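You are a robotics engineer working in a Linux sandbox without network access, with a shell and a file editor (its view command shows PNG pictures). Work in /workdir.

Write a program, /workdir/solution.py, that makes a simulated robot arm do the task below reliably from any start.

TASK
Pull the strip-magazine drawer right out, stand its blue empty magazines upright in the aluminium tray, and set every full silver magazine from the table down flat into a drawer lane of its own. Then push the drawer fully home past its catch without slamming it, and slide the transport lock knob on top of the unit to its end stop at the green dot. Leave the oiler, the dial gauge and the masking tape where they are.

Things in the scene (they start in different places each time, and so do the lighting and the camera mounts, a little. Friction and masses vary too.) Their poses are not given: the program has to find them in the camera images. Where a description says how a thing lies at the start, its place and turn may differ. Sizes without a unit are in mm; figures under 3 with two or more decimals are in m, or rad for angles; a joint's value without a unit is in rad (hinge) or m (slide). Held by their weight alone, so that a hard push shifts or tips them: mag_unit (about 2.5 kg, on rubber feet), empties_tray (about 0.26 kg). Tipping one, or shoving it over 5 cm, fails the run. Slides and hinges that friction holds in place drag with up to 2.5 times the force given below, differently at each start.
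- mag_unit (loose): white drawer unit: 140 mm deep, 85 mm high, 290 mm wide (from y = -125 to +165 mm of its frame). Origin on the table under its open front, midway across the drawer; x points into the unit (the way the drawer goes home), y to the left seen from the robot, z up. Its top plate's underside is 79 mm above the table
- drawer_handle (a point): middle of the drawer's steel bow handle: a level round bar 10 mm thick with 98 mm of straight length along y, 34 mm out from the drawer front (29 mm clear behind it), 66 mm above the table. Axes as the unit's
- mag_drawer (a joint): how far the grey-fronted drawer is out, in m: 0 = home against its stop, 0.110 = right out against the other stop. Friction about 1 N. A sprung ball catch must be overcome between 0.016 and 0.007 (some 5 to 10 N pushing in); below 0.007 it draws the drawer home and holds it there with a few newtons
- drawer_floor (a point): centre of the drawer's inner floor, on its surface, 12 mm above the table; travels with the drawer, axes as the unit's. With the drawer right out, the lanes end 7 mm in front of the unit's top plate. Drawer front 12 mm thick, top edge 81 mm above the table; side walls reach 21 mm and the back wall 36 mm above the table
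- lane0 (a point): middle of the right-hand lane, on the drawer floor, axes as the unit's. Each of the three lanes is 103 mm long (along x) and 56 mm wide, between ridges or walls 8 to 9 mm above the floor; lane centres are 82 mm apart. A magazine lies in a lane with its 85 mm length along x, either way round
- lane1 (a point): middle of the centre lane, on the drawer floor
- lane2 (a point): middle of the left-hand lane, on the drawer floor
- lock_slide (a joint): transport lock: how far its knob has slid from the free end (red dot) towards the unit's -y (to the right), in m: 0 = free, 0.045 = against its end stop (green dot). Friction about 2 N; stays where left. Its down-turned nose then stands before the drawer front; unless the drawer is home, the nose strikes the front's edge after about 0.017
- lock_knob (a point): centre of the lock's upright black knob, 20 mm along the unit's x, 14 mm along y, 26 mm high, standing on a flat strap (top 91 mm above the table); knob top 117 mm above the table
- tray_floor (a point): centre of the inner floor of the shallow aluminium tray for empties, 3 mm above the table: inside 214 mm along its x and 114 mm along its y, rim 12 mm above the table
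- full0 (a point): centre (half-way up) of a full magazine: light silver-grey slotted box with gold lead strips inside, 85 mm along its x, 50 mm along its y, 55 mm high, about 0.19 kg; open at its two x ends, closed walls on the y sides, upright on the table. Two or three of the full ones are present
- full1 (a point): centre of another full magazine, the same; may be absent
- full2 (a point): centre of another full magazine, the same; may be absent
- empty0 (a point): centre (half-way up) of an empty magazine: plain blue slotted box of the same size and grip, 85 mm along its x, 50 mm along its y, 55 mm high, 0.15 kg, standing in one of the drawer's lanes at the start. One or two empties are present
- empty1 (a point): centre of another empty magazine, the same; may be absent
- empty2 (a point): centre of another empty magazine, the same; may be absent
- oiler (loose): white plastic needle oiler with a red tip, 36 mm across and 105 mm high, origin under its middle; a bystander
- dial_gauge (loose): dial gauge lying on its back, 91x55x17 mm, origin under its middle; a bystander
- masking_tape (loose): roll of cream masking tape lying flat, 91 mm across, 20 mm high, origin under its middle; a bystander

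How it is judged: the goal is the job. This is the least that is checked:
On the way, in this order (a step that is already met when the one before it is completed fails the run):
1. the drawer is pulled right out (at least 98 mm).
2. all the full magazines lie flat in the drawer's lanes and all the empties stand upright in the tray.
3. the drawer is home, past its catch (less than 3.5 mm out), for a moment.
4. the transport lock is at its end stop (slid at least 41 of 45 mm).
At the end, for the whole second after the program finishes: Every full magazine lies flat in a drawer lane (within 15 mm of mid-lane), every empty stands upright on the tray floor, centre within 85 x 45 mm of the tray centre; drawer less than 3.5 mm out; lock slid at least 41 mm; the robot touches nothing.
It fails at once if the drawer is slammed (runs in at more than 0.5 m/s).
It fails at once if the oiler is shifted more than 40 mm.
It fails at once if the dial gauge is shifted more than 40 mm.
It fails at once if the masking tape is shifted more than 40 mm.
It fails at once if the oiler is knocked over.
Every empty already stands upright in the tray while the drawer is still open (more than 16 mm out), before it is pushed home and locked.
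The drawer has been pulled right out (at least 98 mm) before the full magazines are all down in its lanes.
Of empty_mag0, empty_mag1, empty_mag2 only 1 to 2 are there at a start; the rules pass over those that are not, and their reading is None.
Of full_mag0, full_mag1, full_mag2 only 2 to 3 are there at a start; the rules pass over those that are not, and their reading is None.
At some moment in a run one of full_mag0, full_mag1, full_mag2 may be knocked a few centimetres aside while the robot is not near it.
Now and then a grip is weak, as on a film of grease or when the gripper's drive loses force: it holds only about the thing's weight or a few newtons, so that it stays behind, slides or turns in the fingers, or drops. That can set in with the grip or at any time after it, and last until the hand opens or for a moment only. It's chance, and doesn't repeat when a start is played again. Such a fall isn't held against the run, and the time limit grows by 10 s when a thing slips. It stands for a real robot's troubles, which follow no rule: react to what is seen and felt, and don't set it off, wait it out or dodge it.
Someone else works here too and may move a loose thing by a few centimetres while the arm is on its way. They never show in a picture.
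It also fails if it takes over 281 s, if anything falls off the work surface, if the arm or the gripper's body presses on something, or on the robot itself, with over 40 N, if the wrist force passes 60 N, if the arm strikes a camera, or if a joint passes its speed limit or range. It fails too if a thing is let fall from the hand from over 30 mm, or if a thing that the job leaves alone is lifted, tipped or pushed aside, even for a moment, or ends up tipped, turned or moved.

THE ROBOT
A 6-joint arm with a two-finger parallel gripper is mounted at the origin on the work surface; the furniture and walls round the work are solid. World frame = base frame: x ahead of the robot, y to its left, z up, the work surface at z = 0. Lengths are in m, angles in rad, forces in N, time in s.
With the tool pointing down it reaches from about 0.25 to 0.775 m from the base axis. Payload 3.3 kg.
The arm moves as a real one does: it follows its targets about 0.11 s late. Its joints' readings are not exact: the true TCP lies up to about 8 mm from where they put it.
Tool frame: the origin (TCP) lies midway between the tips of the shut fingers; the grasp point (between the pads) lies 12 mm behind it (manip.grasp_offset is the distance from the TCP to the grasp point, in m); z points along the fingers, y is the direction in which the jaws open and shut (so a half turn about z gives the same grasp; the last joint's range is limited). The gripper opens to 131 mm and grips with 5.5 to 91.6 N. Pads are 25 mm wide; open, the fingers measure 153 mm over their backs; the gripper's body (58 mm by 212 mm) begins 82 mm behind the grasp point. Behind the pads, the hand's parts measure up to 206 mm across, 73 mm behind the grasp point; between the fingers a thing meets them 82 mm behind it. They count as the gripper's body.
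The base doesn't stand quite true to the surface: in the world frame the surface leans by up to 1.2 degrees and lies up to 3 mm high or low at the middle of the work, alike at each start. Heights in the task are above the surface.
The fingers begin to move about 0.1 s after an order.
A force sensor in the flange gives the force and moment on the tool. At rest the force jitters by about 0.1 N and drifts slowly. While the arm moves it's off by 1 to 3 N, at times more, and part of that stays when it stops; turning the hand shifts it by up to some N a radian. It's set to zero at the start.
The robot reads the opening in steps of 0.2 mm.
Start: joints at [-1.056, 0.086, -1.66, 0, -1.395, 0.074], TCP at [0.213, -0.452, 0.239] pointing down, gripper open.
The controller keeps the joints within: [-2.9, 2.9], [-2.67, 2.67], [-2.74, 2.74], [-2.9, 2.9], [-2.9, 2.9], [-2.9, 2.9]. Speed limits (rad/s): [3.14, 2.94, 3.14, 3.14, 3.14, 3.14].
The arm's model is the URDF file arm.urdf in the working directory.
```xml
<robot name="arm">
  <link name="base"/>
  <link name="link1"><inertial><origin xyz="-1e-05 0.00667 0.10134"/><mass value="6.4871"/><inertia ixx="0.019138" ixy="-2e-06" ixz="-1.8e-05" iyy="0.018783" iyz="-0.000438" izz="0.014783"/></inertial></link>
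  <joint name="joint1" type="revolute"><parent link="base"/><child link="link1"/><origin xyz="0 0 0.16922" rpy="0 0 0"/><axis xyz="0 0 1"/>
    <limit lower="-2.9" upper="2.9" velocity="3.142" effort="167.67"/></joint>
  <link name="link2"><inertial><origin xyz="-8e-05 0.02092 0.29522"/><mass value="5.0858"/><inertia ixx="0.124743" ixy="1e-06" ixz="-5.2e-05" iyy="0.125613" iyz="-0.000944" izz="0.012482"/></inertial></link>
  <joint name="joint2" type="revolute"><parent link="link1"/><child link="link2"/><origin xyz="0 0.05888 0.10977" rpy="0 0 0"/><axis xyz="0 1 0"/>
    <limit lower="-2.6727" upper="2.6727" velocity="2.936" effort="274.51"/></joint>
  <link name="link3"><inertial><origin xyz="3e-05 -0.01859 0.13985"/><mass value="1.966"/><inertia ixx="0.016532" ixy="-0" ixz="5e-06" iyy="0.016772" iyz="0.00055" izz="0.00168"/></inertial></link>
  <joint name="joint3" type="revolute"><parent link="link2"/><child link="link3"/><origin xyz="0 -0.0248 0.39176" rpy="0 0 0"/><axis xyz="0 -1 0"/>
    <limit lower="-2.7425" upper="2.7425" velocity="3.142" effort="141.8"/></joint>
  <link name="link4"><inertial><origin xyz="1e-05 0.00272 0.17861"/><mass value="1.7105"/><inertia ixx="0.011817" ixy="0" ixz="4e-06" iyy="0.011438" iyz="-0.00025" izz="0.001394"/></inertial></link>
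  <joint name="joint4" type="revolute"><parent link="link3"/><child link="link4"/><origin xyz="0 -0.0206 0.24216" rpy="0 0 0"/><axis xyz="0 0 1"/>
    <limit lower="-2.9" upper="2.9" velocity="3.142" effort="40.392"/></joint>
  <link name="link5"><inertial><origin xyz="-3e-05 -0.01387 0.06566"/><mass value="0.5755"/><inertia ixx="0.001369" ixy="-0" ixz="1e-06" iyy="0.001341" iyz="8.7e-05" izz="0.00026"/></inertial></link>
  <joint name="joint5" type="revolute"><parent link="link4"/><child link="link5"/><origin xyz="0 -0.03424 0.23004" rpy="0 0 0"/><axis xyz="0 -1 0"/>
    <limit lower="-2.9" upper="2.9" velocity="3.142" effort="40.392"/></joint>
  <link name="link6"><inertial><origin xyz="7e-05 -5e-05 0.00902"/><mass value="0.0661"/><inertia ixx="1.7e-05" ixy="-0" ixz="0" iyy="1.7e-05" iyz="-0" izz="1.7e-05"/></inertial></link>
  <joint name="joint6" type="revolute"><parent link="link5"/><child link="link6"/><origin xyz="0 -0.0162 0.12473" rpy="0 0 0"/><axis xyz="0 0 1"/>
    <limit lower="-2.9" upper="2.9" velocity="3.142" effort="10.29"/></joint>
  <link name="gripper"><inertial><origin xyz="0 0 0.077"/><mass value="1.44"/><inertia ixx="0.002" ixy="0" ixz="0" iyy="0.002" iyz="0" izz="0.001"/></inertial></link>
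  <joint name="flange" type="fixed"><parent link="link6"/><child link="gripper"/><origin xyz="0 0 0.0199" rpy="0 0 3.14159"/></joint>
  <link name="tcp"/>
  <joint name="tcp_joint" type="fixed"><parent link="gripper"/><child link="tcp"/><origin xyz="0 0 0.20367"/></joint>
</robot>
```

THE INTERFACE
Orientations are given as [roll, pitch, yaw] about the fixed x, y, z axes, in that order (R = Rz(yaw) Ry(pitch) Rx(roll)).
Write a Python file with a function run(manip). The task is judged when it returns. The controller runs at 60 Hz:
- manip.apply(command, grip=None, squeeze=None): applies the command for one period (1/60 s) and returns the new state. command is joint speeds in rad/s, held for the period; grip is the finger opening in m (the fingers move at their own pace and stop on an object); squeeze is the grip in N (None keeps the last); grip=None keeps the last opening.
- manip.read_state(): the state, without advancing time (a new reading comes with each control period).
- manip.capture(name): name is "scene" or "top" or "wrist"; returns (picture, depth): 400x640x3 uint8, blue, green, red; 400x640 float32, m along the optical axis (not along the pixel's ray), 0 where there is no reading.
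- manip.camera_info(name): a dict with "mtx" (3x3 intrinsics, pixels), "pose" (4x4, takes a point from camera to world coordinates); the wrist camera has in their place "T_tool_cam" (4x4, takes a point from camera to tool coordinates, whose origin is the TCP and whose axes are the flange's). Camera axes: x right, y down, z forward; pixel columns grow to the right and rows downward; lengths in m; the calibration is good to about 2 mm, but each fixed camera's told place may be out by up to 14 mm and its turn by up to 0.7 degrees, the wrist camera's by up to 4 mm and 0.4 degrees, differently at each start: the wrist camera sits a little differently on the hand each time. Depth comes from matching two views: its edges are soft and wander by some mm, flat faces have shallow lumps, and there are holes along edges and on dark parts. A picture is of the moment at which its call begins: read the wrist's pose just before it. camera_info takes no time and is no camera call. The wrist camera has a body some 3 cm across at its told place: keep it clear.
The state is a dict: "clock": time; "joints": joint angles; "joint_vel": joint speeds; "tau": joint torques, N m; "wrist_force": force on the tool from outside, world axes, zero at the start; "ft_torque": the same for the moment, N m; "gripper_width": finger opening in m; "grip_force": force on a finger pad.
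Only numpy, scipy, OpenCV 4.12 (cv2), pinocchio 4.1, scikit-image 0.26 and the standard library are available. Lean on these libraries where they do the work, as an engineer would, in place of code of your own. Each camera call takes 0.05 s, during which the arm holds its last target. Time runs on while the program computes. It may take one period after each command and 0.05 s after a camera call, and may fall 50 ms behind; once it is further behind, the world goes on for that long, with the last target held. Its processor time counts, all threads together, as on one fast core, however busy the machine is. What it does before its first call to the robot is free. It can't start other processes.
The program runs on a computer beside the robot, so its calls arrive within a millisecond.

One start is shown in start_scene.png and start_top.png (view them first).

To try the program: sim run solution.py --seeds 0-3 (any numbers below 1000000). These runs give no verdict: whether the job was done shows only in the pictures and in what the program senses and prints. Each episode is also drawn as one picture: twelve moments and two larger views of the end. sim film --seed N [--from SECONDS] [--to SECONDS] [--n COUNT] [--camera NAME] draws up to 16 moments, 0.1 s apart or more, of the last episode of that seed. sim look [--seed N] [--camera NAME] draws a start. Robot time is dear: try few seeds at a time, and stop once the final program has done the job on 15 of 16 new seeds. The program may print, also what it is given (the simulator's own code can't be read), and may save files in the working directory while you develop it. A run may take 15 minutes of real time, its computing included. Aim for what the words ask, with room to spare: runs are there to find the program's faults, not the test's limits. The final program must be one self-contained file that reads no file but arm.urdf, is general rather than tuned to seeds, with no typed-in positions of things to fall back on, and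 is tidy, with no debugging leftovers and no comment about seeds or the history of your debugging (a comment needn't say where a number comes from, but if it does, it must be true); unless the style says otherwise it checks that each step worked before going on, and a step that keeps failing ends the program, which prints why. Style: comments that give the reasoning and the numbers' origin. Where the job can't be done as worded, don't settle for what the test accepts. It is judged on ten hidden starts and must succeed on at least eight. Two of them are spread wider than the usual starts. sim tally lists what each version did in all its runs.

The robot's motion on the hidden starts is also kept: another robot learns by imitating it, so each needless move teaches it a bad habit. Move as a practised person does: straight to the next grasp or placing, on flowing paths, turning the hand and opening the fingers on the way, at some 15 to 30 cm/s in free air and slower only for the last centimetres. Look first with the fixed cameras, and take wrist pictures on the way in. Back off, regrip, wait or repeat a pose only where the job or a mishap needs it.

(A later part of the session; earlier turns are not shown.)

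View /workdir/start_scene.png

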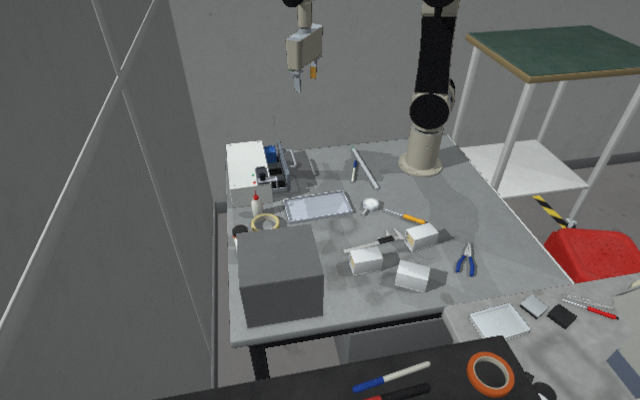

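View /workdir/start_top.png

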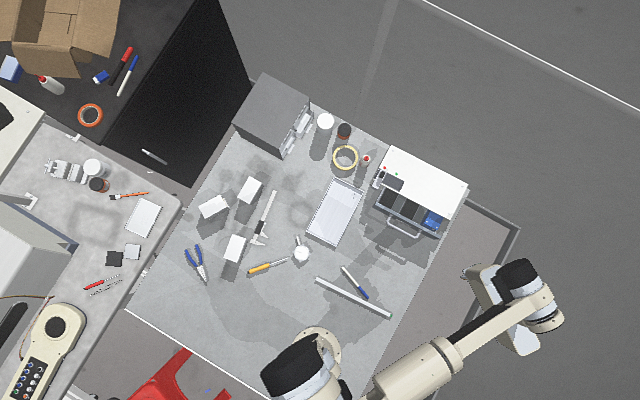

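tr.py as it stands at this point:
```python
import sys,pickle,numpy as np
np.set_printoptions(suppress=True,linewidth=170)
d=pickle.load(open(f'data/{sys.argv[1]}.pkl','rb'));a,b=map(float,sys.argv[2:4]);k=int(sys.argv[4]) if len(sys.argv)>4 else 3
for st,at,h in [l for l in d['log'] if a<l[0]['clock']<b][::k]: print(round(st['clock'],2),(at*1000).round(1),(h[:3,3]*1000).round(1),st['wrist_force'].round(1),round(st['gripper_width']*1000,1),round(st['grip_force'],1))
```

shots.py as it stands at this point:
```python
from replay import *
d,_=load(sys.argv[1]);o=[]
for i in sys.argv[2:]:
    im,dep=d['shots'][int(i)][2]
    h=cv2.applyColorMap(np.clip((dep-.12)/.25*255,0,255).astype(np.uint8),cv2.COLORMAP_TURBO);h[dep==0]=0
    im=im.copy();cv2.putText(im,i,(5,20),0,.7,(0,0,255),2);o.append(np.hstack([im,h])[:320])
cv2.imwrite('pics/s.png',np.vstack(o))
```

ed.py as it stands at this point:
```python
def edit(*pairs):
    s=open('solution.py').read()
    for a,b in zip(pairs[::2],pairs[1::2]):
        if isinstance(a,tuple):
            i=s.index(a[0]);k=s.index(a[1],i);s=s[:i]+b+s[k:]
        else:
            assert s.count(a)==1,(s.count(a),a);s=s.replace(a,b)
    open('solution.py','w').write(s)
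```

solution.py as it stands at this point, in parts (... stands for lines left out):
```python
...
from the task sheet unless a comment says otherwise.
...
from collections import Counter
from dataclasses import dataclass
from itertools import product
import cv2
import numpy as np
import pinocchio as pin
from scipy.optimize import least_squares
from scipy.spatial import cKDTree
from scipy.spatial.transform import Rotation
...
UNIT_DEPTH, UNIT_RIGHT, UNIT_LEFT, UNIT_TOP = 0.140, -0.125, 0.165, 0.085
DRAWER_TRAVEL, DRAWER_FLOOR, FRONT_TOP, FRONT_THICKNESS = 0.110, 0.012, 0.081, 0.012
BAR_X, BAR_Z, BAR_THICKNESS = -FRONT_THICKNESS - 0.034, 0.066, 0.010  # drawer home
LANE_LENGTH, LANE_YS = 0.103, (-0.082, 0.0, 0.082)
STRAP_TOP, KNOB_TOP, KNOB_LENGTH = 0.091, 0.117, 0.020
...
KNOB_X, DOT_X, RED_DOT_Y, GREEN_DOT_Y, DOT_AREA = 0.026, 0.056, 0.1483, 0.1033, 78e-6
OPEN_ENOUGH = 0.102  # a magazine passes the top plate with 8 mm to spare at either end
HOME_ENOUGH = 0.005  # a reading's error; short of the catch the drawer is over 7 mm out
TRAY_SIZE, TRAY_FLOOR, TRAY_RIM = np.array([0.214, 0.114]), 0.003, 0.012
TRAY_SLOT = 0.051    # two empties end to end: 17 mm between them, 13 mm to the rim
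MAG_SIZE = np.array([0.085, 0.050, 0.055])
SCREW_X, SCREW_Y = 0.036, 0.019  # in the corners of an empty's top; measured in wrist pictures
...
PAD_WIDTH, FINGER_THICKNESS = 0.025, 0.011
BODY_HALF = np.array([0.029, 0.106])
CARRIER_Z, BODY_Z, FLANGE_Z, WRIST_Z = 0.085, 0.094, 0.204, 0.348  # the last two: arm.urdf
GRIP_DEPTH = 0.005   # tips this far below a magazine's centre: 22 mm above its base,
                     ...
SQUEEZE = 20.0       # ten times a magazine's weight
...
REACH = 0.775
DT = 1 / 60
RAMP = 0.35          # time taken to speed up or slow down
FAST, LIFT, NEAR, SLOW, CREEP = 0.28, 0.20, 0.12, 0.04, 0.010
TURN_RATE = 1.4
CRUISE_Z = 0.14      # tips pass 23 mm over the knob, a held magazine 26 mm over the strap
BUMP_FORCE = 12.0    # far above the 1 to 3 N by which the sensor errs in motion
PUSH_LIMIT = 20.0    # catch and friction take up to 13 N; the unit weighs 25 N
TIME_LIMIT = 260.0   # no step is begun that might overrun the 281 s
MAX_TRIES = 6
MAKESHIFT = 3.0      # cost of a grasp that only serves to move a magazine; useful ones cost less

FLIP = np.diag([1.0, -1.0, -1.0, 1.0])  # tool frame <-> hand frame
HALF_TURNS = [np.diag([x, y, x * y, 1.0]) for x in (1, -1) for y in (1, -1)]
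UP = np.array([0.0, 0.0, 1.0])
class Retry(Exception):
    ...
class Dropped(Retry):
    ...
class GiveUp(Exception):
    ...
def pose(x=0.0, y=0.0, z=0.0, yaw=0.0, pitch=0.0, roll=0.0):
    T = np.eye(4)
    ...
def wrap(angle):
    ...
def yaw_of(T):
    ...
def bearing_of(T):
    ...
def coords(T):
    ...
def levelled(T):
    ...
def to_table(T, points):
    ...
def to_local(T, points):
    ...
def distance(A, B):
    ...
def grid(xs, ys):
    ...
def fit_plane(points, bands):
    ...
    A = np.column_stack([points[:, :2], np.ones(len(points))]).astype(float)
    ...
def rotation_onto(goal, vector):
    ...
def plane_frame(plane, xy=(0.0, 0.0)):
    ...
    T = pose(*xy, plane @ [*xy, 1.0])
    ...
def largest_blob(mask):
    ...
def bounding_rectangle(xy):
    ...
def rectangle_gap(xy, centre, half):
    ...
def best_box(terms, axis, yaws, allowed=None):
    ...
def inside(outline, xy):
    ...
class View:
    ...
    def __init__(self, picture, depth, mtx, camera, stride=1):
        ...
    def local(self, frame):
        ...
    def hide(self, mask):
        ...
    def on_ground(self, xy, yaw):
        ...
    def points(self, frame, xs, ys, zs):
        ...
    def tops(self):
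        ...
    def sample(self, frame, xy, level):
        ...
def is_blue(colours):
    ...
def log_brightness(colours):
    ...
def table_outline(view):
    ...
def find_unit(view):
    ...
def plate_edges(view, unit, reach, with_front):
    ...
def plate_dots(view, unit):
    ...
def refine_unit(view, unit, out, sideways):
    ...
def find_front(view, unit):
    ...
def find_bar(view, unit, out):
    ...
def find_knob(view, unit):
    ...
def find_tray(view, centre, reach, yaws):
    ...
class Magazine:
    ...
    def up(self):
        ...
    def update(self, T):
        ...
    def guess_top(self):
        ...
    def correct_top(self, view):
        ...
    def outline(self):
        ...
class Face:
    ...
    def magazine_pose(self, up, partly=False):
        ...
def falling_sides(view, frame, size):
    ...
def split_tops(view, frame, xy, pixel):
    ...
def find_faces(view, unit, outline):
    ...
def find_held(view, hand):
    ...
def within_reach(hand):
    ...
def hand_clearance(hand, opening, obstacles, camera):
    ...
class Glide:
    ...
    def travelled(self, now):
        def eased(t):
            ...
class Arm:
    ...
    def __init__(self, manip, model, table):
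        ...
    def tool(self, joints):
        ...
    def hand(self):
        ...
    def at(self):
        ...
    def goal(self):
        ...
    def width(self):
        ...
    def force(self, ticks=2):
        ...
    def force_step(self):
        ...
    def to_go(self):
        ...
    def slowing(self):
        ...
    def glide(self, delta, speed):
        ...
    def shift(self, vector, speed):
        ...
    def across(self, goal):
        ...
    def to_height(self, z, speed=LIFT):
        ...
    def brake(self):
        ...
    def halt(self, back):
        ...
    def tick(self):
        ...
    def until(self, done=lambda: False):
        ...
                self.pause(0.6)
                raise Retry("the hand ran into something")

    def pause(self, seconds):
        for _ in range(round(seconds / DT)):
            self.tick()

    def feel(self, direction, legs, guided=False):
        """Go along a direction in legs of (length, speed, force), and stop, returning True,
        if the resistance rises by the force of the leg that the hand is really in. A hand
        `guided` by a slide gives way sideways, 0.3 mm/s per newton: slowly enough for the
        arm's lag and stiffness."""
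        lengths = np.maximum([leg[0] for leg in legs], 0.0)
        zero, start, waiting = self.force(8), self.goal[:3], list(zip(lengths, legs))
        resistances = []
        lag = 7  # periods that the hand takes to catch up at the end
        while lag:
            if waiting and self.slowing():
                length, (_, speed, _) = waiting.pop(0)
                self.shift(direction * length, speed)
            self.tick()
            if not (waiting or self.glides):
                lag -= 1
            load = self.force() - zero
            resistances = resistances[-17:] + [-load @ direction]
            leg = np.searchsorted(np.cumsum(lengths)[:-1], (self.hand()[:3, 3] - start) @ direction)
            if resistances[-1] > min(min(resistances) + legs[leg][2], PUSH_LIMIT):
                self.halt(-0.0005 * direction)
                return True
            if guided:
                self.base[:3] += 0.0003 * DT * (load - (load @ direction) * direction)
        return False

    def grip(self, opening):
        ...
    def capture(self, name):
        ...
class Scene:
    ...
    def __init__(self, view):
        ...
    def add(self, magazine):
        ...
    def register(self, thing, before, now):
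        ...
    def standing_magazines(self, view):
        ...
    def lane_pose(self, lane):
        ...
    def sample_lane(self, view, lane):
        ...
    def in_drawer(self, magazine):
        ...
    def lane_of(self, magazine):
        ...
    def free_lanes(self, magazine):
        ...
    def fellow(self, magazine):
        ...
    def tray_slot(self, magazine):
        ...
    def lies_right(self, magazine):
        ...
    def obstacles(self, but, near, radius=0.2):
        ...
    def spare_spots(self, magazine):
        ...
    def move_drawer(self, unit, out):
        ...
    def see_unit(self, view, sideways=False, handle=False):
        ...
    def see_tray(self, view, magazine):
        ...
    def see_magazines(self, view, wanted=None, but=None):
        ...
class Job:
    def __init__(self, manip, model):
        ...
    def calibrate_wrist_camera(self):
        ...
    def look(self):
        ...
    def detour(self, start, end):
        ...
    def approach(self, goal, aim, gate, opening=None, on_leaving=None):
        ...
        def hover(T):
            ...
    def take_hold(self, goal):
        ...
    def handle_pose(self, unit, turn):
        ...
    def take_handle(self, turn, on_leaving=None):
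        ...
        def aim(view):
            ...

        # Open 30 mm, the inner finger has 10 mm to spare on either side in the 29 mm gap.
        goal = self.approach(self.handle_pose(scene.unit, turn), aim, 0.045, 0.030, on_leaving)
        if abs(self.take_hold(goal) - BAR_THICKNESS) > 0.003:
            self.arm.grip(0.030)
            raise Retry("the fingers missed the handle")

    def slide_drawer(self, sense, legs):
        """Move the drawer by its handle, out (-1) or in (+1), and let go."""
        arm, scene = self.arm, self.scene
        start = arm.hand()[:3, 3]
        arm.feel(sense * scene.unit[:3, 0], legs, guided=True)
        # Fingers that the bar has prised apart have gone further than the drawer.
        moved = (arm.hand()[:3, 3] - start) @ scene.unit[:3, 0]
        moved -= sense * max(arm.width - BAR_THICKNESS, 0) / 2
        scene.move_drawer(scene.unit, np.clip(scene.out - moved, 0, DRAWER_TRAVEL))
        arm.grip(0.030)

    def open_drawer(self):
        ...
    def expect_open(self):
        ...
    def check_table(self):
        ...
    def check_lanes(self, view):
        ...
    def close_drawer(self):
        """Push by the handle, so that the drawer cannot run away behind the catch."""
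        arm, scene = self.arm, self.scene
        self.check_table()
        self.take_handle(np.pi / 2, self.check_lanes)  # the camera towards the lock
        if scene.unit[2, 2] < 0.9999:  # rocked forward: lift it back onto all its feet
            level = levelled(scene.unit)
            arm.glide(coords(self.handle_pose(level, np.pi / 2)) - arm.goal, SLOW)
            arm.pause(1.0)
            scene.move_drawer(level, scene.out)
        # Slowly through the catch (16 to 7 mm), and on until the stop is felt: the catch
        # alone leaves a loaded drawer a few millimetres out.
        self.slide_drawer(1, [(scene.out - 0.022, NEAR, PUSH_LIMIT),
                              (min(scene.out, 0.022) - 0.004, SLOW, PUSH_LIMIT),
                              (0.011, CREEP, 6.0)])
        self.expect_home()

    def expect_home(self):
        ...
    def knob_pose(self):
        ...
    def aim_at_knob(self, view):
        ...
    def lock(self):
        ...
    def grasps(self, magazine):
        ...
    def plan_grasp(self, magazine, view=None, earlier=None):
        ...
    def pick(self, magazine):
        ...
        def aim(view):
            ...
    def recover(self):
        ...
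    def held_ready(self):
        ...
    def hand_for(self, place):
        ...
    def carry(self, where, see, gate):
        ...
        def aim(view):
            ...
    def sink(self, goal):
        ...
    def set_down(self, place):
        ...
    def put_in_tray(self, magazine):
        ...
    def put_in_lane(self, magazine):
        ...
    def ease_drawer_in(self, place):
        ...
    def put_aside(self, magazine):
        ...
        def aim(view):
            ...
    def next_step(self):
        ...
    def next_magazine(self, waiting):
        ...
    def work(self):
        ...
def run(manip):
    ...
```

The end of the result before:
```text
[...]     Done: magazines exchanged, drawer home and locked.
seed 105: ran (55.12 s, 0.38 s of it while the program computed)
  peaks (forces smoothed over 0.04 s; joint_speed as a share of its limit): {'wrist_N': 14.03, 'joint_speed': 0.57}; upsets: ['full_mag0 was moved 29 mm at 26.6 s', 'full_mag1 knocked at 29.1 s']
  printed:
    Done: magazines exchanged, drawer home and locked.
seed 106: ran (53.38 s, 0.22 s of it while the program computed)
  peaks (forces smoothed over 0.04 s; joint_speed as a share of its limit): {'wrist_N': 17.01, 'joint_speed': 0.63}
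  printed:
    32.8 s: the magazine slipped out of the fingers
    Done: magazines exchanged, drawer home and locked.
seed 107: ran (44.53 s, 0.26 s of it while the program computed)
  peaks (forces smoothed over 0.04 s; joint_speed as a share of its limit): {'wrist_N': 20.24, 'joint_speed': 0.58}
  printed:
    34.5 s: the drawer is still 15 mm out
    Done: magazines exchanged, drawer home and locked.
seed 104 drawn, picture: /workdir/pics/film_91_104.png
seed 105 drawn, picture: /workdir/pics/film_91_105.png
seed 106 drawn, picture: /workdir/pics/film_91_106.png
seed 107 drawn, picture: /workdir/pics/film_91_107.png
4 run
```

```bash
cd /workdir && rm -f data/r*; sim run dev.py --seeds 102,107 | cut -c1-200 | grep -v drawn; for f in data/r*.txt; do grep -B3 -A6 'still' $f | cut -c1-160; t=$(grep -B3 'still' $f | grep feel | sed 's/.*- *\([0-9.]*\) feel.*/\1/'); python3 tr.py $(basename $f .txt) $(python3 -c "print($t-0.9,$t+0.2)") 2; done
```

```text
seed 102: ran (52.07 s, 0.12 s of it while the program computed)
  peaks (forces smoothed over 0.04 s; joint_speed as a share of its limit): {'wrist_N': 18.2, 'joint_speed': 0.58}; upsets: ['full_mag2 knocked at 10.8 s', 'full_mag0 was moved 26 mm at 12.9 s']
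  printed:
    42.4 s: the drawer is still 15 mm out
    Done: magazines exchanged, drawer home and locked.
    data/r2354407 finished at 50.6
seed 107: ran (44.43 s, 0.25 s of it while the program computed)
  peaks (forces smoothed over 0.04 s; joint_speed as a share of its limit): {'wrist_N': 19.57, 'joint_speed': 0.58}
  printed:
    34.3 s: the drawer is still 15 mm out
    Done: magazines exchanged, drawer home and locked.
    data/r2354175 finished at 42.9
2 run
 27.24- 33.36 close_drawer =======
 34.27- 34.38 look (22, [521.1, -197.9, 144.5, 1085.3, -0.7], '')
 34.38- 34.38 see_unit (True, [499.2, -279.7, -2.6, -469.5, 0.0], 15.1)
 34.38- 34.38 aim_at_knob !!!! the drawer is still 15 mm out
 33.36- 34.38 lock !!!! the drawer is still 15 mm out
 34.48- 34.58 look (24, [559.2, -166.7, 143.2, 1088.2, -1.1], '')
 34.58- 34.58 see_unit (False, [499.2, -279.7, -2.6, -469.5, 0.0], 15.1)
 35.04- 35.14 look (25, [502.1, -205.3, 140.7, 1100.1, 1.5], '')
 35.14- 35.14 see_unit (True, [499.8, -279.2, -2.8, -472.0, 0.0], 15.1)
 35.52- 35.62 look (26, [447.7, -252.0, 128.6, 1099.2, -0.1], '')
 35.62- 35.62 see_unit (True, [497.5, -276.6, -2.8, -488.9, 0.0], 12.8)
 35.32- 41.40 close_drawer =======
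 42.32- 42.42 look (26, [535.6, -234.6, 148.1, 1094.1, -1.5], '')
 42.42- 42.42 see_unit (True, [517.9, -312.8, -0.1, -462.4, 0.0], 14.8)
 42.42- 42.42 aim_at_knob !!!! the drawer is still 15 mm out
 41.40- 42.42 lock !!!! the drawer is still 15 mm out
 42.52- 42.62 look (28, [573.5, -203.1, 146.9, 1097.1, -2.0], '')
 42.62- 42.62 see_unit (False, [517.9, -312.8, -0.1, -462.4, 0.0], 14.8)
 43.07- 43.17 look (29, [520.3, -238.8, 143.7, 1107.7, 0.5], '')
 43.17- 43.17 see_unit (True, [517.6, -312.3, -0.1, -463.6, 0.0], 14.8)
 43.55- 43.65 look (30, [465.4, -285.7, 132.1, 1107.7, 0.5], '')
 43.65- 43.65 see_unit (True, [516.4, -311.0, 0.3, -469.8, 0.0], 13.7)
```

```bash
cd /workdir && cut -c1-170 data/r2354175.txt | tail -34; python3 tr.py r2354175 30.8 33.6 4; python3 tr.py r2354175 36.5 38.5 4; python3 shots.py r2354175 21 22 26
```

View /workdir/pics/s.png

```text
 28.88- 28.88 see_unit (True, [486.7, -267.8, -3.5, -473.0, 0.0], 108.2)
 29.29- 29.39 look (21, [350.9, -201.2, 129.5, 1090.1, 1.6], '')
 29.39- 29.39 see_unit (True, [485.0, -267.0, -3.2, -480.3, 0.0], 107.6)
 30.09- 30.38 grip 9.4
 30.38- 33.11 feel (False, [447.2, -248.8, 51.2, 1090.6])
 33.11- 33.36 grip 27.7
 27.24- 33.36 close_drawer =======
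 34.27- 34.38 look (22, [521.1, -197.9, 144.5, 1085.3, -0.7], '')
 34.38- 34.38 see_unit (True, [499.2, -279.7, -2.6, -469.5, 0.0], 15.1)
 34.38- 34.38 aim_at_knob !!!! the drawer is still 15 mm out
 33.36- 34.38 lock !!!! the drawer is still 15 mm out
 34.48- 34.58 look (24, [559.2, -166.7, 143.2, 1088.2, -1.1], '')
 34.58- 34.58 see_unit (False, [499.2, -279.7, -2.6, -469.5, 0.0], 15.1)
 35.04- 35.14 look (25, [502.1, -205.3, 140.7, 1100.1, 1.5], '')
 35.14- 35.14 see_unit (True, [499.8, -279.2, -2.8, -472.0, 0.0], 15.1)
 35.52- 35.62 look (26, [447.7, -252.0, 128.6, 1099.2, -0.1], '')
 35.62- 35.62 see_unit (True, [497.5, -276.6, -2.8, -488.9, 0.0], 12.8)
 36.46- 36.74 grip 9.4
 36.74- 37.98 feel (True, [458.8, -256.0, 51.4, 1084.8])
 37.98- 38.23 grip 27.7
 34.38- 38.23 close_drawer =======
 39.12- 39.23 look (27, [530.9, -205.7, 144.9, 1079.3, 0.3], '')
 39.23- 39.23 see_unit (True, [498.9, -279.6, -2.7, -470.9, 0.0], 0.0)
 39.23- 39.23 aim_at_knob [0.02481996 0.14683431]
 39.48- 39.58 look (28, [586.7, -163.7, 140.9, 1096.6, 0.2], '')
 39.58- 39.58 see_unit (False, [498.9, -279.6, -2.7, -470.9, 0.0], 0.0)
 39.58- 39.58 aim_at_knob [0.02610009 0.14727263]
 40.19- 40.48 grip 19.8
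 40.48- 41.99 feel (True, [569.0, -199.9, 96.1, 1099.7])
 41.99- 42.24 grip 37.8
 42.92- 42.98 look (29, [570.0, -201.6, 160.1, 1096.9, -2.7], '')
 42.98- 42.98 see_unit (True, [499.1, -280.8, -2.5, -460.8, 0.0], 0.0)
 42.98- 42.98 aim_at_knob [0.02454943 0.10394443]
 38.23- 42.98 lock =======
30.81 [ 376.2 -210.5   51.3 1090.5    0.     0. ] [ 364.  -203.2   51.3] [-4.1  4.1 -2.2] 9.4 20.0
30.88 [ 383.2 -214.3   51.2 1090.5    0.     0. ] [ 371.5 -207.3   51.4] [-3.2  5.2  0.2] 9.4 20.0
30.94 [ 390.3 -218.    51.3 1090.5    0.     0. ] [ 378.9 -211.2   51.2] [-2.6  5.4  2.7] 9.4 20.0
31.01 [ 397.4 -221.7   51.3 1090.5    0.     0. ] [ 386.1 -215.1   51.2] [-2.9  5.2  2.4] 9.4 20.0
31.07 [ 404.5 -225.4   51.3 1090.5    0.     0. ] [ 393.2 -218.8   51.2] [-3.3  4.8  2.3] 9.4 20.0
31.14 [ 411.5 -229.1   51.4 1090.5    0.     0. ] [ 400.2 -222.6   51.2] [-3.   5.7  2.2] 9.4 20.0
31.21 [ 417.8 -232.5   51.4 1090.5    0.     0. ] [ 407.2 -226.3   51.2] [-3.6  5.3  2.3] 9.4 20.0
31.27 [ 422.9 -235.2   51.4 1090.5    0.     0. ] [ 414.  -229.9   51.2] [-3.1  5.   2.4] 9.4 20.0
31.34 [ 426.7 -237.2   51.5 1090.5    0.     0. ] [ 420.1 -233.2   51.2] [-1.5  6.2  1. ] 9.4 20.0
31.41 [ 429.5 -238.7   51.5 1090.5    0.     0. ] [ 424.8 -235.7   51.2] [-1.2  6.7  1.1] 9.4 20.0
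31.48 [ 431.9 -239.9   51.5 1090.5    0.     0. ] [ 428.2 -237.5   51.2] [-0.9  7.3 -0.3] 9.4 20.0
31.54 [ 434.2 -241.1   51.4 1090.5    0.     0. ] [ 430.5 -238.8   51.3] [-0.9  8.1 -1.4] 9.4 20.0
31.61 [ 436.6 -242.3   51.4 1090.5    0.     0. ] [ 432.5 -239.9   51.3] [-1.3  8.8 -2.5] 9.4 20.0
31.68 [ 438.6 -243.3   51.4 1090.5    0.     0. ] [ 433.6 -240.5   51.2] [-9.3 13.6  5.4] 9.4 20.0
31.74 [ 440.2 -244.1   51.5 1090.5    0.     0. ] [ 434.4 -241.    51.1] [-12.6  11.1   7.3] 9.4 20.0
31.81 [ 441.2 -244.6   51.6 1090.5    0.     0. ] [ 435.9 -242.    51.1] [-12.2   9.6   5.6] 9.4 20.0
31.88 [ 441.9 -245.1   51.7 1090.5    0.     0. ] [ 437.6 -243.    51.2] [-10.7   9.3   3.9] 9.4 20.0
31.94 [ 442.4 -245.4   51.7 1090.5    0.     0. ] [ 438.7 -243.7   51.2] [-10.3   9.6   3.7] 9.4 20.0
32.01 [ 443.  -245.7   51.8 1090.5    0.     0. ] [ 439.3 -244.    51.2] [-10.6   9.8   3.3] 9.4 20.0
32.08 [ 443.6 -246.1   51.8 1090.5    0.     0. ] [ 439.7 -244.3   51.2] [-10.7   9.4   2.5] 9.4 20.0
32.14 [ 444.2 -246.4   51.9 1090.5    0.     0. ] [ 440.2 -244.6   51.2] [-10.4   9.4   1.7] 9.4 20.0
32.21 [ 444.8 -246.8   51.9 1090.5    0.     0. ] [ 440.8 -245.    51.2] [-10.2   9.3   1.3] 9.4 20.0
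32.27 [ 445.3 -247.1   51.9 1090.5    0.     0. ] [ 441.4 -245.3   51.2] [-10.2   9.1   1.3] 9.4 20.0
32.34 [ 445.9 -247.4   51.9 1090.5    0.     0. ] [ 442.  -245.7   51.2] [-10.5   9.5   1.1] 9.4 20.0
32.41 [ 446.5 -247.8   51.9 1090.5    0.     0. ] [ 442.6 -246.    51.2] [-10.4   9.1   1.1] 9.4 20.0
32.48 [ 447.  -248.1   51.9 1090.5    0.     0. ] [ 443.1 -246.4   51.2] [-10.2   9.4   1.1] 9.4 20.0
32.54 [ 447.6 -248.5   51.9 1090.5    0.     0. ] [ 443.7 -246.7   51.2] [-9.8  9.4  0.9] 9.4 20.0
32.61 [ 448.2 -248.8   51.9 1090.5    0.     0. ] [ 444.3 -247.    51.2] [-10.    9.6   0.7] 9.4 20.0
32.67 [ 448.8 -249.1   51.9 1090.5    0.     0. ] [ 444.8 -247.4   51.2] [-10.    9.3   0.4] 9.4 20.0
32.74 [ 449.3 -249.4   51.9 1090.5    0.     0. ] [ 445.4 -247.7   51.2] [-9.9  9.3  0.8] 9.4 20.0
32.81 [ 449.7 -249.7   51.9 1090.5    0.     0. ] [ 446.  -248.    51.2] [-10.    9.    0.4] 9.4 20.0
32.88 [ 449.9 -249.8   51.9 1090.5    0.     0. ] [ 446.5 -248.3   51.2] [-10.    9.5   0.7] 9.4 20.0
32.94 [ 450.  -249.9   51.9 1090.5    0.     0. ] [ 446.9 -248.6   51.2] [-10.    9.6   0.4] 9.4 20.0
33.01 [ 450.  -249.9   51.9 1090.5    0.     0. ] [ 447.1 -248.7   51.2] [-9.8  9.4  0.6] 9.4 20.0
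33.08 [ 449.9 -249.9   51.9 1090.5    0.     0. ] [ 447.2 -248.8   51.2] [-9.9  9.9  0.6] 9.4 20.0
33.14 [ 449.9 -250.    51.9 1090.5    0.     0. ] [ 447.2 -248.8   51.2] [-9.7 10.1  0.3] 9.4 20.0
33.21 [ 449.9 -250.    51.9 1090.5    0.     0. ] [ 447.2 -248.8   51.2] [-9.8  9.9  0.6] 9.4 20.0
33.27 [ 449.9 -250.    51.9 1090.5    0.     0. ] [ 447.7 -249.1   51.5] [-1.2  4.2 -0. ] 17.3 0.0
33.34 [ 449.9 -250.    51.9 1090.5    0.     0. ] [ 448.8 -249.6   52.3] [-0.9  4.5  0.4] 26.7 0.0
33.41 [ 449.9 -250.    52.1 1090.5    0.     0. ] [ 449.6 -250.    52.6] [-0.8  4.3  0. ] 29.2 0.0
33.48 [ 449.9 -250.    54.1 1090.5    0.     0. ] [ 449.9 -250.1   52.7] [-0.8  4.7 -0.1] 29.7 0.0
33.54 [ 449.9 -250.    59.3 1090.5    0.     0. ] [ 450.  -250.1   52.7] [-1.4  4.2 -0.1] 29.9 0.0
36.51 [ 445.6 -249.    51.7 1081.9    0.     0. ] [ 445.3 -248.6   51.5] [-0.5  4.4 -0.3] 30.1 0.0
36.58 [ 445.6 -249.    51.7 1081.9    0.     0. ] [ 445.6 -248.9   51.5] [-0.2  4.3  0.5] 29.1 0.0
36.64 [ 445.6 -249.    51.7 1081.9    0.     0. ] [ 445.6 -249.    51.5] [-0.6  4.4  0.2] 19.0 0.0
36.71 [ 445.6 -249.    51.7 1081.9    0.     0. ] [ 445.8 -249.1   51.6] [-8.4 10.1  7. ] 9.4 20.0
36.77 [ 445.6 -249.    51.7 1081.9    0.     0. ] [ 445.6 -249.1   51.4] [-3.4  6.9  5.7] 9.4 20.0
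36.84 [ 445.8 -249.1   51.7 1081.9    0.     0. ] [ 445.6 -249.1   51.4] [-3.1  7.1  5.3] 9.4 20.0
36.91 [ 446.5 -249.5   51.7 1081.9    0.     0. ] [ 445.6 -249.1   51.4] [-3.4  6.8  5.2] 9.4 20.0
36.98 [ 447.8 -250.2   51.7 1081.9    0.     0. ] [ 445.6 -249.1   51.4] [-3.5  7.   5.5] 9.4 20.0
37.04 [ 449.6 -251.1   51.7 1081.9    0.     0. ] [ 445.7 -249.1   51.3] [-8.5  9.4 13. ] 9.4 20.0
37.11 [ 451.4 -252.1   51.9 1081.9    0.     0. ] [ 446.  -249.2   51.3] [-13.2  12.1  16.6] 9.6 20.0
37.17 [ 452.8 -252.8   52.1 1081.9    0.     0. ] [ 447.1 -249.8   51.3] [-8.4  8.1 11.6] 9.4 20.0
37.24 [ 453.7 -253.3   52.1 1081.9    0.     0. ] [ 449.5 -251.1   51.4] [-3.7  4.6  4.3] 9.4 20.0
37.31 [ 454.2 -253.7   52.1 1081.9    0.     0. ] [ 451.4 -252.    51.4] [-2.8  3.4  4.6] 9.4 20.0
37.38 [ 454.7 -254.    52.1 1081.9    0.     0. ] [ 452.6 -252.6   51.4] [-3.4  2.8  3.5] 9.4 20.0
37.44 [ 455.3 -254.4   52.1 1081.9    0.     0. ] [ 453.5 -253.1   51.5] [-4.3  1.2  0.3] 9.4 20.0
37.51 [ 455.8 -254.8   52.  1081.9    0.     0. ] [ 454.5 -253.6   51.5] [-4.1  0.2 -1.7] 9.4 20.0
37.58 [ 456.3 -255.3   51.8 1081.9    0.     0. ] [ 455.5 -254.1   51.6] [-4.4 -0.7 -2.5] 9.4 20.0
37.64 [ 456.9 -255.7   51.7 1081.9    0.     0. ] [ 456.3 -254.5   51.5] [-3.9 -0.7 -0.8] 9.4 20.0
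37.71 [ 457.4 -256.1   51.5 1081.9    0.     0. ] [ 457.1 -254.9   51.5] [-2.9 -0.3 -0.6] 9.4 20.0
37.77 [ 457.9 -256.5   51.4 1081.9    0.     0. ] [ 457.9 -255.4   51.5] [-1.6  1.1 -0.2] 9.4 20.0
37.84 [ 458.5 -256.9   51.3 1081.9    0.     0. ] [ 458.6 -255.8   51.5] [-0.2  2.9 -1.4] 9.4 20.0
37.91 [ 459.  -257.3   51.2 1081.9    0.     0. ] [ 458.8 -256.    51.5] [-2.1  7.7  2.1] 9.4 20.0
37.98 [ 459.7 -257.5   51.1 1081.9    0.     0. ] [ 458.8 -256.    51.5] [-4.7 10.2  5.1] 9.4 20.0
38.04 [ 458.4 -255.8   51.4 1084.8    1.     0.6] [ 458.8 -256.    51.4] [-4.6  9.7  5.5] 9.4 20.0
38.11 [ 458.4 -255.8   51.4 1084.8    1.     0.6] [ 458.8 -256.    51.4] [-0.7  4.  -0.1] 12.1 0.0
38.17 [ 458.4 -255.8   51.4 1084.8    1.     0.6] [ 458.9 -256.1   51.4] [-1.   4.6 -0.1] 23.4 0.0
38.24 [ 458.4 -255.8   51.5 1084.8    1.     0.6] [ 458.9 -256.1   51.4] [-0.4  4.7 -0.1] 28.4 0.0
38.31 [ 458.4 -255.8   52.3 1084.8    1.     0.6] [ 458.9 -256.1   51.4] [-0.7  4.5 -0.2] 29.6 0.0
38.38 [ 458.4 -255.8   55.8 1084.8    1.     0.6] [ 458.9 -256.1   51.4] [-0.7  4.5 -0.8] 29.9 0.0
38.44 [ 458.4 -255.8   62.9 1084.8    1.     0.6] [ 459.  -256.1   52. ] [-0.2  4.1 -0.7] 29.9 0.0
```

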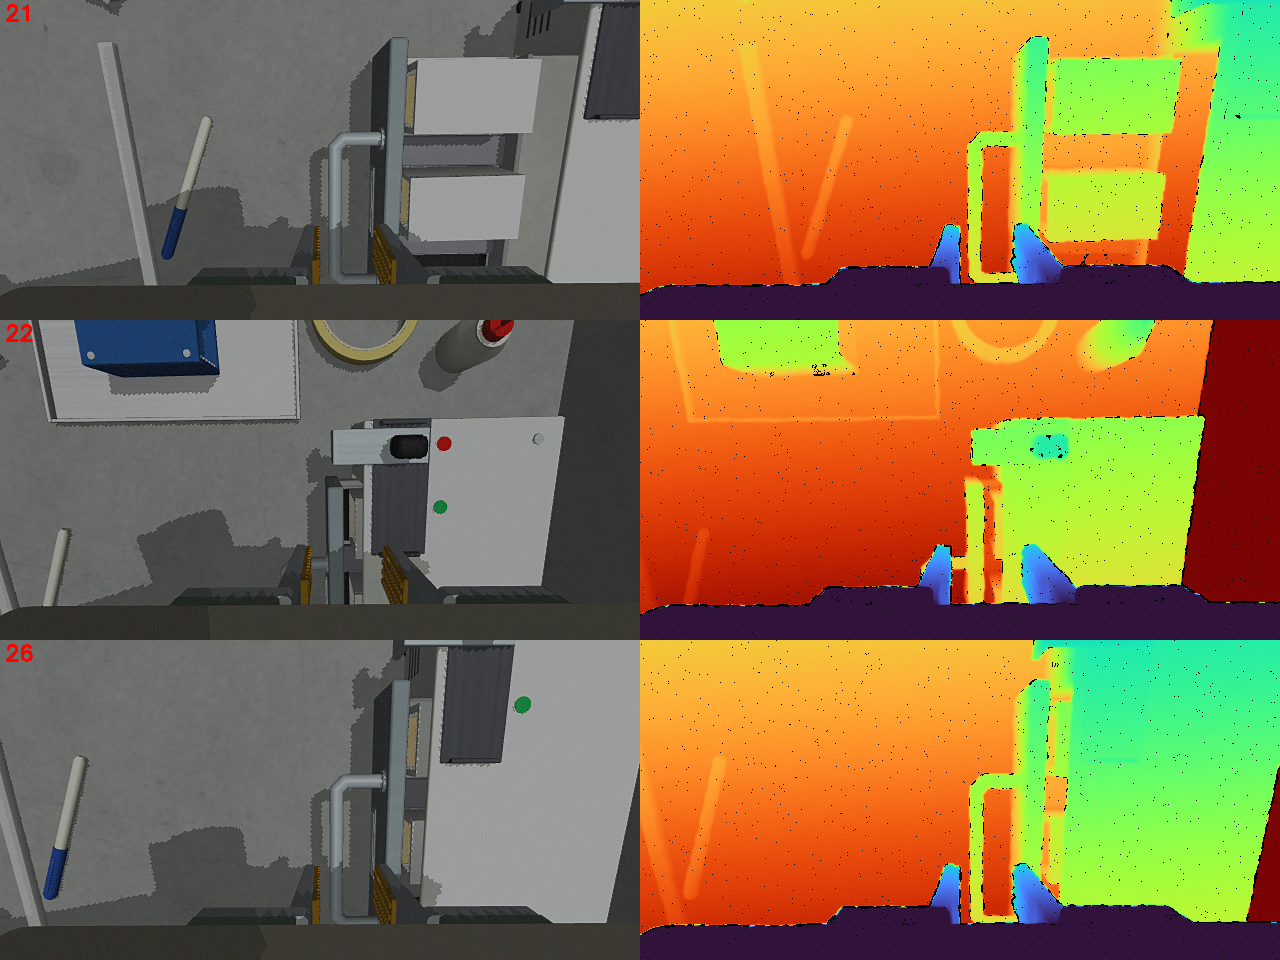

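```bash
cd /workdir && cat > e15.py <<'E'
from ed import edit
edit('def feel(self, direction, legs, guided=False):','def feel(self, direction, legs, guided=False, press=0.0):',
'''        arm's lag and stiffness."""''','''        arm's lag and stiffness. From the second leg on it bears down with `press`."""''',
'''                self.shift(direction * length, speed)
''','''                self.shift(direction * length, speed)
                if len(waiting) == len(legs) - 2:
                    zero = zero + press * UP
                    self.shift(-press / STIFFNESS * UP, SLOW)
''',
'''TIME_LIMIT =''','''STIFFNESS = 5000.0   # N/m, roughly, of the arm at the finger tips; from force traces
TIME_LIMIT =''',
'def slide_drawer(self, sense, legs):','def slide_drawer(self, sense, legs, press=0.0):',
'legs, guided=True)\n        # Fingers','legs, guided=True, press=press)\n        # Fingers',
'''        # alone leaves a loaded drawer a few millimetres out.
''','''        # alone leaves a loaded drawer a few millimetres out. The unit's feet may slip at
        # 11 N, before the catch gives, so the hand adds 12 N to its weight; only for the last
        # 22 mm, where the handle has too little leverage to rock it.
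''','''                              (0.011, CREEP, 6.0)])''','''                              (0.011, CREEP, 6.0)], press=12.0)''')
E
python3 e15.py; rm -f data/r*; python3 mkdev.py; sim run dev.py --seeds 102,107,105 | cut -c1-200 | grep -v drawn; for f in data/r*.txt; do grep -B7 -A3 'close_drawer' $f | grep -E 'see_unit|feel'| cut -c1-160; t=$(grep -B2 'close_drawer' $f | grep feel | head -1| sed 's/.*- *\([0-9.]*\) feel.*/\1/'); python3 tr.py $(basename $f .txt) $(python3 -c "print($t-1.7,$t+0.3)") 5; done
```

```text
seed 102: ran (46.96 s, 0.17 s of it while the program computed)
  peaks (forces smoothed over 0.04 s; joint_speed as a share of its limit): {'wrist_N': 30.44, 'joint_speed': 0.54}; upsets: ['full_mag2 knocked at 10.8 s', 'full_mag0 was moved 26 mm at 12.4 s']
  printed:
    Done: magazines exchanged, drawer home and locked.
    data/r2356225 finished at 45.5
seed 107: ran (39.07 s, 0.15 s of it while the program computed)
  peaks (forces smoothed over 0.04 s; joint_speed as a share of its limit): {'wrist_N': 29.27, 'joint_speed': 0.58}
  printed:
    Done: magazines exchanged, drawer home and locked.
    data/r2356022 finished at 37.6
seed 105: ran (58.23 s, 0.24 s of it while the program computed)
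  peaks (forces smoothed over 0.04 s; joint_speed as a share of its limit): {'wrist_N': 31.07, 'joint_speed': 0.57}; upsets: ['full_mag1 knocked at 29.1 s', 'full_mag0 was moved 29 mm at 29.4 s']
  printed:
    14.8 s: the magazine slipped out of the fingers
    Done: magazines exchanged, drawer home and locked.
    data/r2357154 finished at 56.7
3 run
 28.93- 28.93 see_unit (True, [486.6, -267.6, -3.6, -476.6, 0.0], 108.2)
 29.45- 29.45 see_unit (True, [485.0, -266.8, -3.3, -483.4, 0.0], 107.6)
 30.43- 32.33 feel (True, [447.0, -246.8, 50.8, 1088.1])
 33.60- 33.60 see_unit (True, [486.0, -272.0, -2.6, -481.7, 0.0], 0.0)
30.63 [ 354.  -198.    51.2 1087.4    0.     0. ] [ 349.8 -195.    51.1] [-1.2  7.   1.1] 9.4 20.0
30.72 [ 360.8 -201.6   51.2 1087.4    0.     0. ] [ 351.  -195.5   50.5] [-5.6  4.4  1.5] 9.4 20.0
30.8 [ 369.3 -206.2   51.3 1087.4    0.     0. ] [ 357.  -198.7   50.8] [-5.1  3.9  1.7] 9.4 20.0
30.88 [ 378.1 -211.    51.3 1087.4    0.     0. ] [ 366.2 -203.6   51.4] [-3.5  4.4 -1.9] 9.4 20.0
30.97 [ 387.  -215.7   51.2 1087.4    0.     0. ] [ 375.5 -208.7   51.3] [-2.4  6.7  3. ] 9.4 20.0
31.05 [ 395.8 -220.3   51.3 1087.4    0.     0. ] [ 384.6 -213.5   51.2] [-1.7  6.   3. ] 9.4 20.0
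31.13 [ 404.7 -225.    51.3 1087.4    0.     0. ] [ 393.4 -218.3   51.2] [-2.2  6.6  2.4] 9.4 20.0
31.22 [ 413.3 -229.6   51.  1087.4    0.     0. ] [ 402.2 -222.9   51.2] [-2.9  6.4  2.4] 9.4 20.0
31.3 [ 420.7 -233.5   49.7 1087.4    0.     0. ] [ 411.  -227.6   51.1] [-3.   5.8  6.4] 9.4 20.0
31.38 [ 426.  -236.3   48.6 1087.4    0.     0. ] [ 419.7 -232.3   50.9] [-2.8  5.5 15.4] 9.4 20.0
31.47 [ 429.6 -238.3   48.5 1087.4    0.     0. ] [ 427.2 -236.2   50.6] [-1.8  5.1 17.8] 9.4 20.0
31.55 [ 432.6 -239.9   48.7 1087.4    0.     0. ] [ 432.  -238.8   50.5] [-2.4  5.7 20.4] 9.4 20.0
31.63 [ 435.5 -241.4   48.9 1087.4    0.     0. ] [ 434.1 -240.    50.7] [-9.8 12.9 25.7] 9.4 20.0
31.72 [ 438.2 -242.8   49.3 1087.4    0.     0. ] [ 435.5 -240.7   50.7] [-8.3 10.1 23.9] 9.4 20.0
31.8 [ 440.2 -243.9   49.5 1087.4    0.     0. ] [ 438.8 -242.5   50.8] [-7.9  9.1 17.5] 9.4 20.0
31.88 [ 441.4 -244.5   49.5 1087.4    0.     0. ] [ 441.8 -244.    50.9] [-2.8  5.7 12.3] 9.4 20.0
31.97 [ 442.2 -245.    49.5 1087.4    0.     0. ] [ 443.9 -245.2   50.9] [-1.2  5.2 11.8] 9.4 20.0
32.05 [ 442.9 -245.4   49.5 1087.4    0.     0. ] [ 445.1 -245.8   50.9] [ 0.1  4.4 11. ] 9.4 20.0
32.13 [ 443.7 -245.8   49.4 1087.4    0.     0. ] [ 446.  -246.3   50.9] [ 0.2  5.  10.3] 9.4 20.0
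32.22 [ 444.4 -246.2   49.4 1087.4    0.     0. ] [ 446.9 -246.8   50.9] [-2.4  6.6 12.7] 9.4 20.0
32.3 [ 445.1 -246.6   49.4 1087.4    0.     0. ] [ 447.  -246.8   50.9] [-4.4  8.4 16. ] 9.4 20.0
32.38 [ 446.5 -246.6   50.8 1088.1    0.    -4. ] [ 447.  -246.8   50.8] [-7.  10.  16.8] 9.4 20.0
32.47 [ 446.5 -246.6   50.8 1088.1    0.    -4. ] [ 447.1 -246.9   50.9] [-1.5  3.7 -0.3] 12.1 0.0
32.55 [ 446.5 -246.6   50.8 1088.1    0.    -4. ] [ 447.1 -246.9   50.9] [-0.4  4.3  0.3] 25.4 0.0
 37.33- 37.33 see_unit (True, [503.3, -303.1, 0.3, -464.8, 0.0], 107.0)
 37.83- 37.83 see_unit (True, [501.6, -302.2, 0.4, -468.0, 0.0], 106.7)
 38.81- 40.67 feel (True, [463.1, -284.4, 55.1, 1106.7])
 41.94- 41.94 see_unit (True, [504.8, -307.1, -0.3, -469.6, 0.0], 0.0)
38.98 [ 368.4 -234.9   54.9 1102.8    0.     0. ] [ 365.5 -233.4   54.9] [-0.8 -0.3  1. ] 9.4 20.0
39.06 [ 374.1 -237.8   54.9 1102.8    0.     0. ] [ 365.7 -233.5   54.4] [-3.9  1.4  1.3] 9.4 20.0
39.14 [ 382.3 -241.9   54.9 1102.8    0.     0. ] [ 370.  -235.8   54.4] [-4.5 -0.2  2.6] 9.4 20.0
39.23 [ 391.2 -246.5   55.  1102.8    0.     0. ] [ 379.  -240.4   55. ] [-3.9 -3.9 -2.4] 9.4 20.0
39.31 [ 400.1 -251.1   54.9 1102.8    0.     0. ] [ 388.3 -245.2   55.1] [-4.6 -5.4  2. ] 9.4 20.0
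39.39 [ 408.9 -255.8   55.  1102.8    0.     0. ] [ 397.5 -250.    55. ] [-5.9 -7.2  3.6] 9.4 20.0
39.48 [ 417.7 -260.5   55.1 1102.8    0.     0. ] [ 406.5 -254.7   55.1] [-5.  -6.1  3.5] 9.4 20.0
39.56 [ 426.5 -265.1   54.9 1102.8    0.     0. ] [ 415.4 -259.3   55.1] [-5.5 -5.2  3.3] 9.4 20.0
39.64 [ 434.5 -269.3   53.9 1102.8    0.     0. ] [ 424.3 -263.9   55.1] [-5.8 -7.1  5.8] 9.4 20.0
39.73 [ 440.6 -272.6   52.6 1102.8    0.     0. ] [ 433.3 -268.6   55. ] [-5.3 -6.7 13.8] 9.4 20.0
39.81 [ 444.7 -274.9   52.3 1102.8    0.     0. ] [ 441.4 -272.9   54.7] [-4.8 -6.7 17.9] 9.4 20.0
39.89 [ 447.7 -276.7   52.5 1102.8    0.     0. ] [ 447.1 -275.9   54.6] [-4.8 -6.8 19.9] 9.4 20.0
39.98 [ 450.6 -278.3   52.8 1102.8    0.     0. ] [ 449.9 -277.4   54.8] [-13.5  -2.4  25.2] 9.4 20.0
40.06 [ 453.3 -279.9   53.1 1102.8    0.     0. ] [ 451.  -277.9   54.8] [-13.3  -2.8  24.6] 9.4 20.0
40.14 [ 455.3 -281.2   53.4 1102.8    0.     0. ] [ 454.2 -279.6   55. ] [-10.1  -6.   17.7] 9.4 20.0
40.23 [ 456.6 -282.1   53.5 1102.8    0.     0. ] [ 457.3 -281.2   55.1] [-6.2 -8.2 14.2] 9.4 20.0
40.31 [ 457.4 -282.7   53.5 1102.8    0.     0. ] [ 459.7 -282.5   55.1] [-4.2 -8.9 11.8] 9.4 20.0
40.39 [ 458.  -283.3   53.5 1102.8    0.     0. ] [ 461.2 -283.3   55.2] [-2.8 -6.7 11.4] 9.4 20.0
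40.48 [ 458.7 -283.8   53.5 1102.8    0.     0. ] [ 462.2 -283.9   55.2] [-2.2 -5.7 10.9] 9.4 20.0
40.56 [ 459.4 -284.3   53.4 1102.8    0.     0. ] [ 463.1 -284.4   55.2] [-4.4 -4.  11.9] 9.4 20.0
40.64 [ 460.1 -284.8   53.4 1102.8    0.     0. ] [ 463.1 -284.4   55.1] [-5.2 -1.8 15.1] 9.4 20.0
40.73 [ 462.6 -284.2   55.1 1106.7    2.3   -5.9] [ 463.1 -284.4   55.1] [-8.1  0.2 16.1] 9.4 20.0
40.81 [ 462.6 -284.2   55.1 1106.7    2.3   -5.9] [ 463.2 -284.4   55.1] [-0.3  0.7 -1.1] 12.1 0.0
40.89 [ 462.6 -284.2   55.1 1106.7    2.3   -5.9] [ 463.3 -284.3   55.1] [ 0.1 -0.6 -0.1] 25.4 0.0
 47.96- 47.96 see_unit (True, [473.3, -270.2, 2.9, -492.3, 0.0], 78.4)
 48.41- 48.41 see_unit (True, [469.6, -270.0, 2.8, -506.8, 0.0], 75.9)
 49.41- 51.54 feel (True, [434.4, -250.3, 57.3, 1063.4])
 52.79- 52.79 see_unit (True, [475.5, -274.5, 2.7, -499.7, 0.0], 0.0)
49.84 [ 390.3 -225.6   57.6 1064.     0.     0. ] [ 377.  -218.    57.2] [-6.  -2.   3.6] 9.4 20.0
49.92 [ 398.8 -230.4   57.4 1064.     0.     0. ] [ 385.9 -223.    57.3] [-6.1 -0.5  5.4] 9.4 20.0
50.01 [ 406.2 -234.5   56.2 1064.     0.     0. ] [ 394.7 -227.9   57.3] [-6.  -1.5 10. ] 9.4 20.0
50.09 [ 411.6 -237.5   55.1 1064.     0.     0. ] [ 403.4 -232.8   57. ] [-5.5 -2.7 14.6] 9.4 20.0
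50.17 [ 415.2 -239.6   55.1 1064.     0.     0. ] [ 410.4 -236.8   56.5] [-4.7 -1.8 17.6] 9.4 20.0
50.26 [ 418.1 -241.2   55.2 1064.     0.     0. ] [ 415.  -239.4   56.2] [-5.7 -1.4 19.9] 9.4 20.0
50.34 [ 421.  -242.8   55.4 1064.     0.     0. ] [ 418.3 -241.2   56.5] [-6.1 -1.7 20.8] 9.4 20.0
50.42 [ 423.6 -244.3   55.6 1064.     0.     0. ] [ 421.2 -242.9   57.1] [-10.5   2.9  22.4] 9.4 20.0
50.51 [ 425.6 -245.4   56.  1064.     0.     0. ] [ 421.8 -243.2   57. ] [-13.7   6.   29.2] 9.4 20.0
50.59 [ 426.9 -246.    56.3 1064.     0.     0. ] [ 423.8 -244.4   57.1] [-12.2   3.   22.4] 9.4 20.0
50.67 [ 427.7 -246.5   56.5 1064.     0.     0. ] [ 425.9 -245.5   57.2] [-11.   2.  19.] 9.4 20.0
50.76 [ 428.4 -246.9   56.6 1064.     0.     0. ] [ 427.2 -246.3   57.3] [-6.1 -0.7 13.2] 9.4 20.0
50.84 [ 429.1 -247.3   56.6 1064.     0.     0. ] [ 428.1 -246.8   57.3] [-5.3 -0.8 12.8] 9.4 20.0
50.92 [ 429.8 -247.7   56.6 1064.     0.     0. ] [ 429.  -247.2   57.3] [-4.9 -2.1 12.1] 9.4 20.0
51.01 [ 430.6 -248.1   56.6 1064.     0.     0. ] [ 429.8 -247.7   57.3] [-4.8 -1.9 11.4] 9.4 20.0
51.09 [ 431.3 -248.5   56.6 1064.     0.     0. ] [ 430.7 -248.2   57.3] [-4.5 -2.8 11. ] 9.4 20.0
51.17 [ 432.  -249.    56.5 1064.     0.     0. ] [ 431.6 -248.7   57.4] [-4.2 -2.  11. ] 9.4 20.0
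51.26 [ 432.7 -249.4   56.5 1064.     0.     0. ] [ 432.5 -249.3   57.4] [-3.7 -2.3 10.9] 9.4 20.0
51.34 [ 433.4 -249.8   56.5 1064.     0.     0. ] [ 433.4 -249.8   57.4] [-3.7 -2.9 10.5] 9.4 20.0
51.42 [ 434.2 -250.2   56.4 1064.     0.     0. ] [ 434.3 -250.3   57.4] [-5.  -1.4 12.9] 9.4 20.0
51.51 [ 434.8 -250.6   56.4 1064.     0.     0. ] [ 434.4 -250.3   57.3] [-7.2  0.8 15.7] 9.4 20.0
51.59 [ 434.  -250.1   57.3 1063.4    0.4   -4.3] [ 434.4 -250.3   57.3] [-8.9  1.9 16.6] 9.4 20.0
51.67 [ 434.  -250.1   57.3 1063.4    0.4   -4.3] [ 434.5 -250.4   57.2] [-5.2 -4.1 -1.5] 12.1 0.0
51.76 [ 434.  -250.1   57.3 1063.4    0.4   -4.3] [ 434.2 -250.2   57. ] [-4.4 -4.1 -0.7] 25.4 0.0
```

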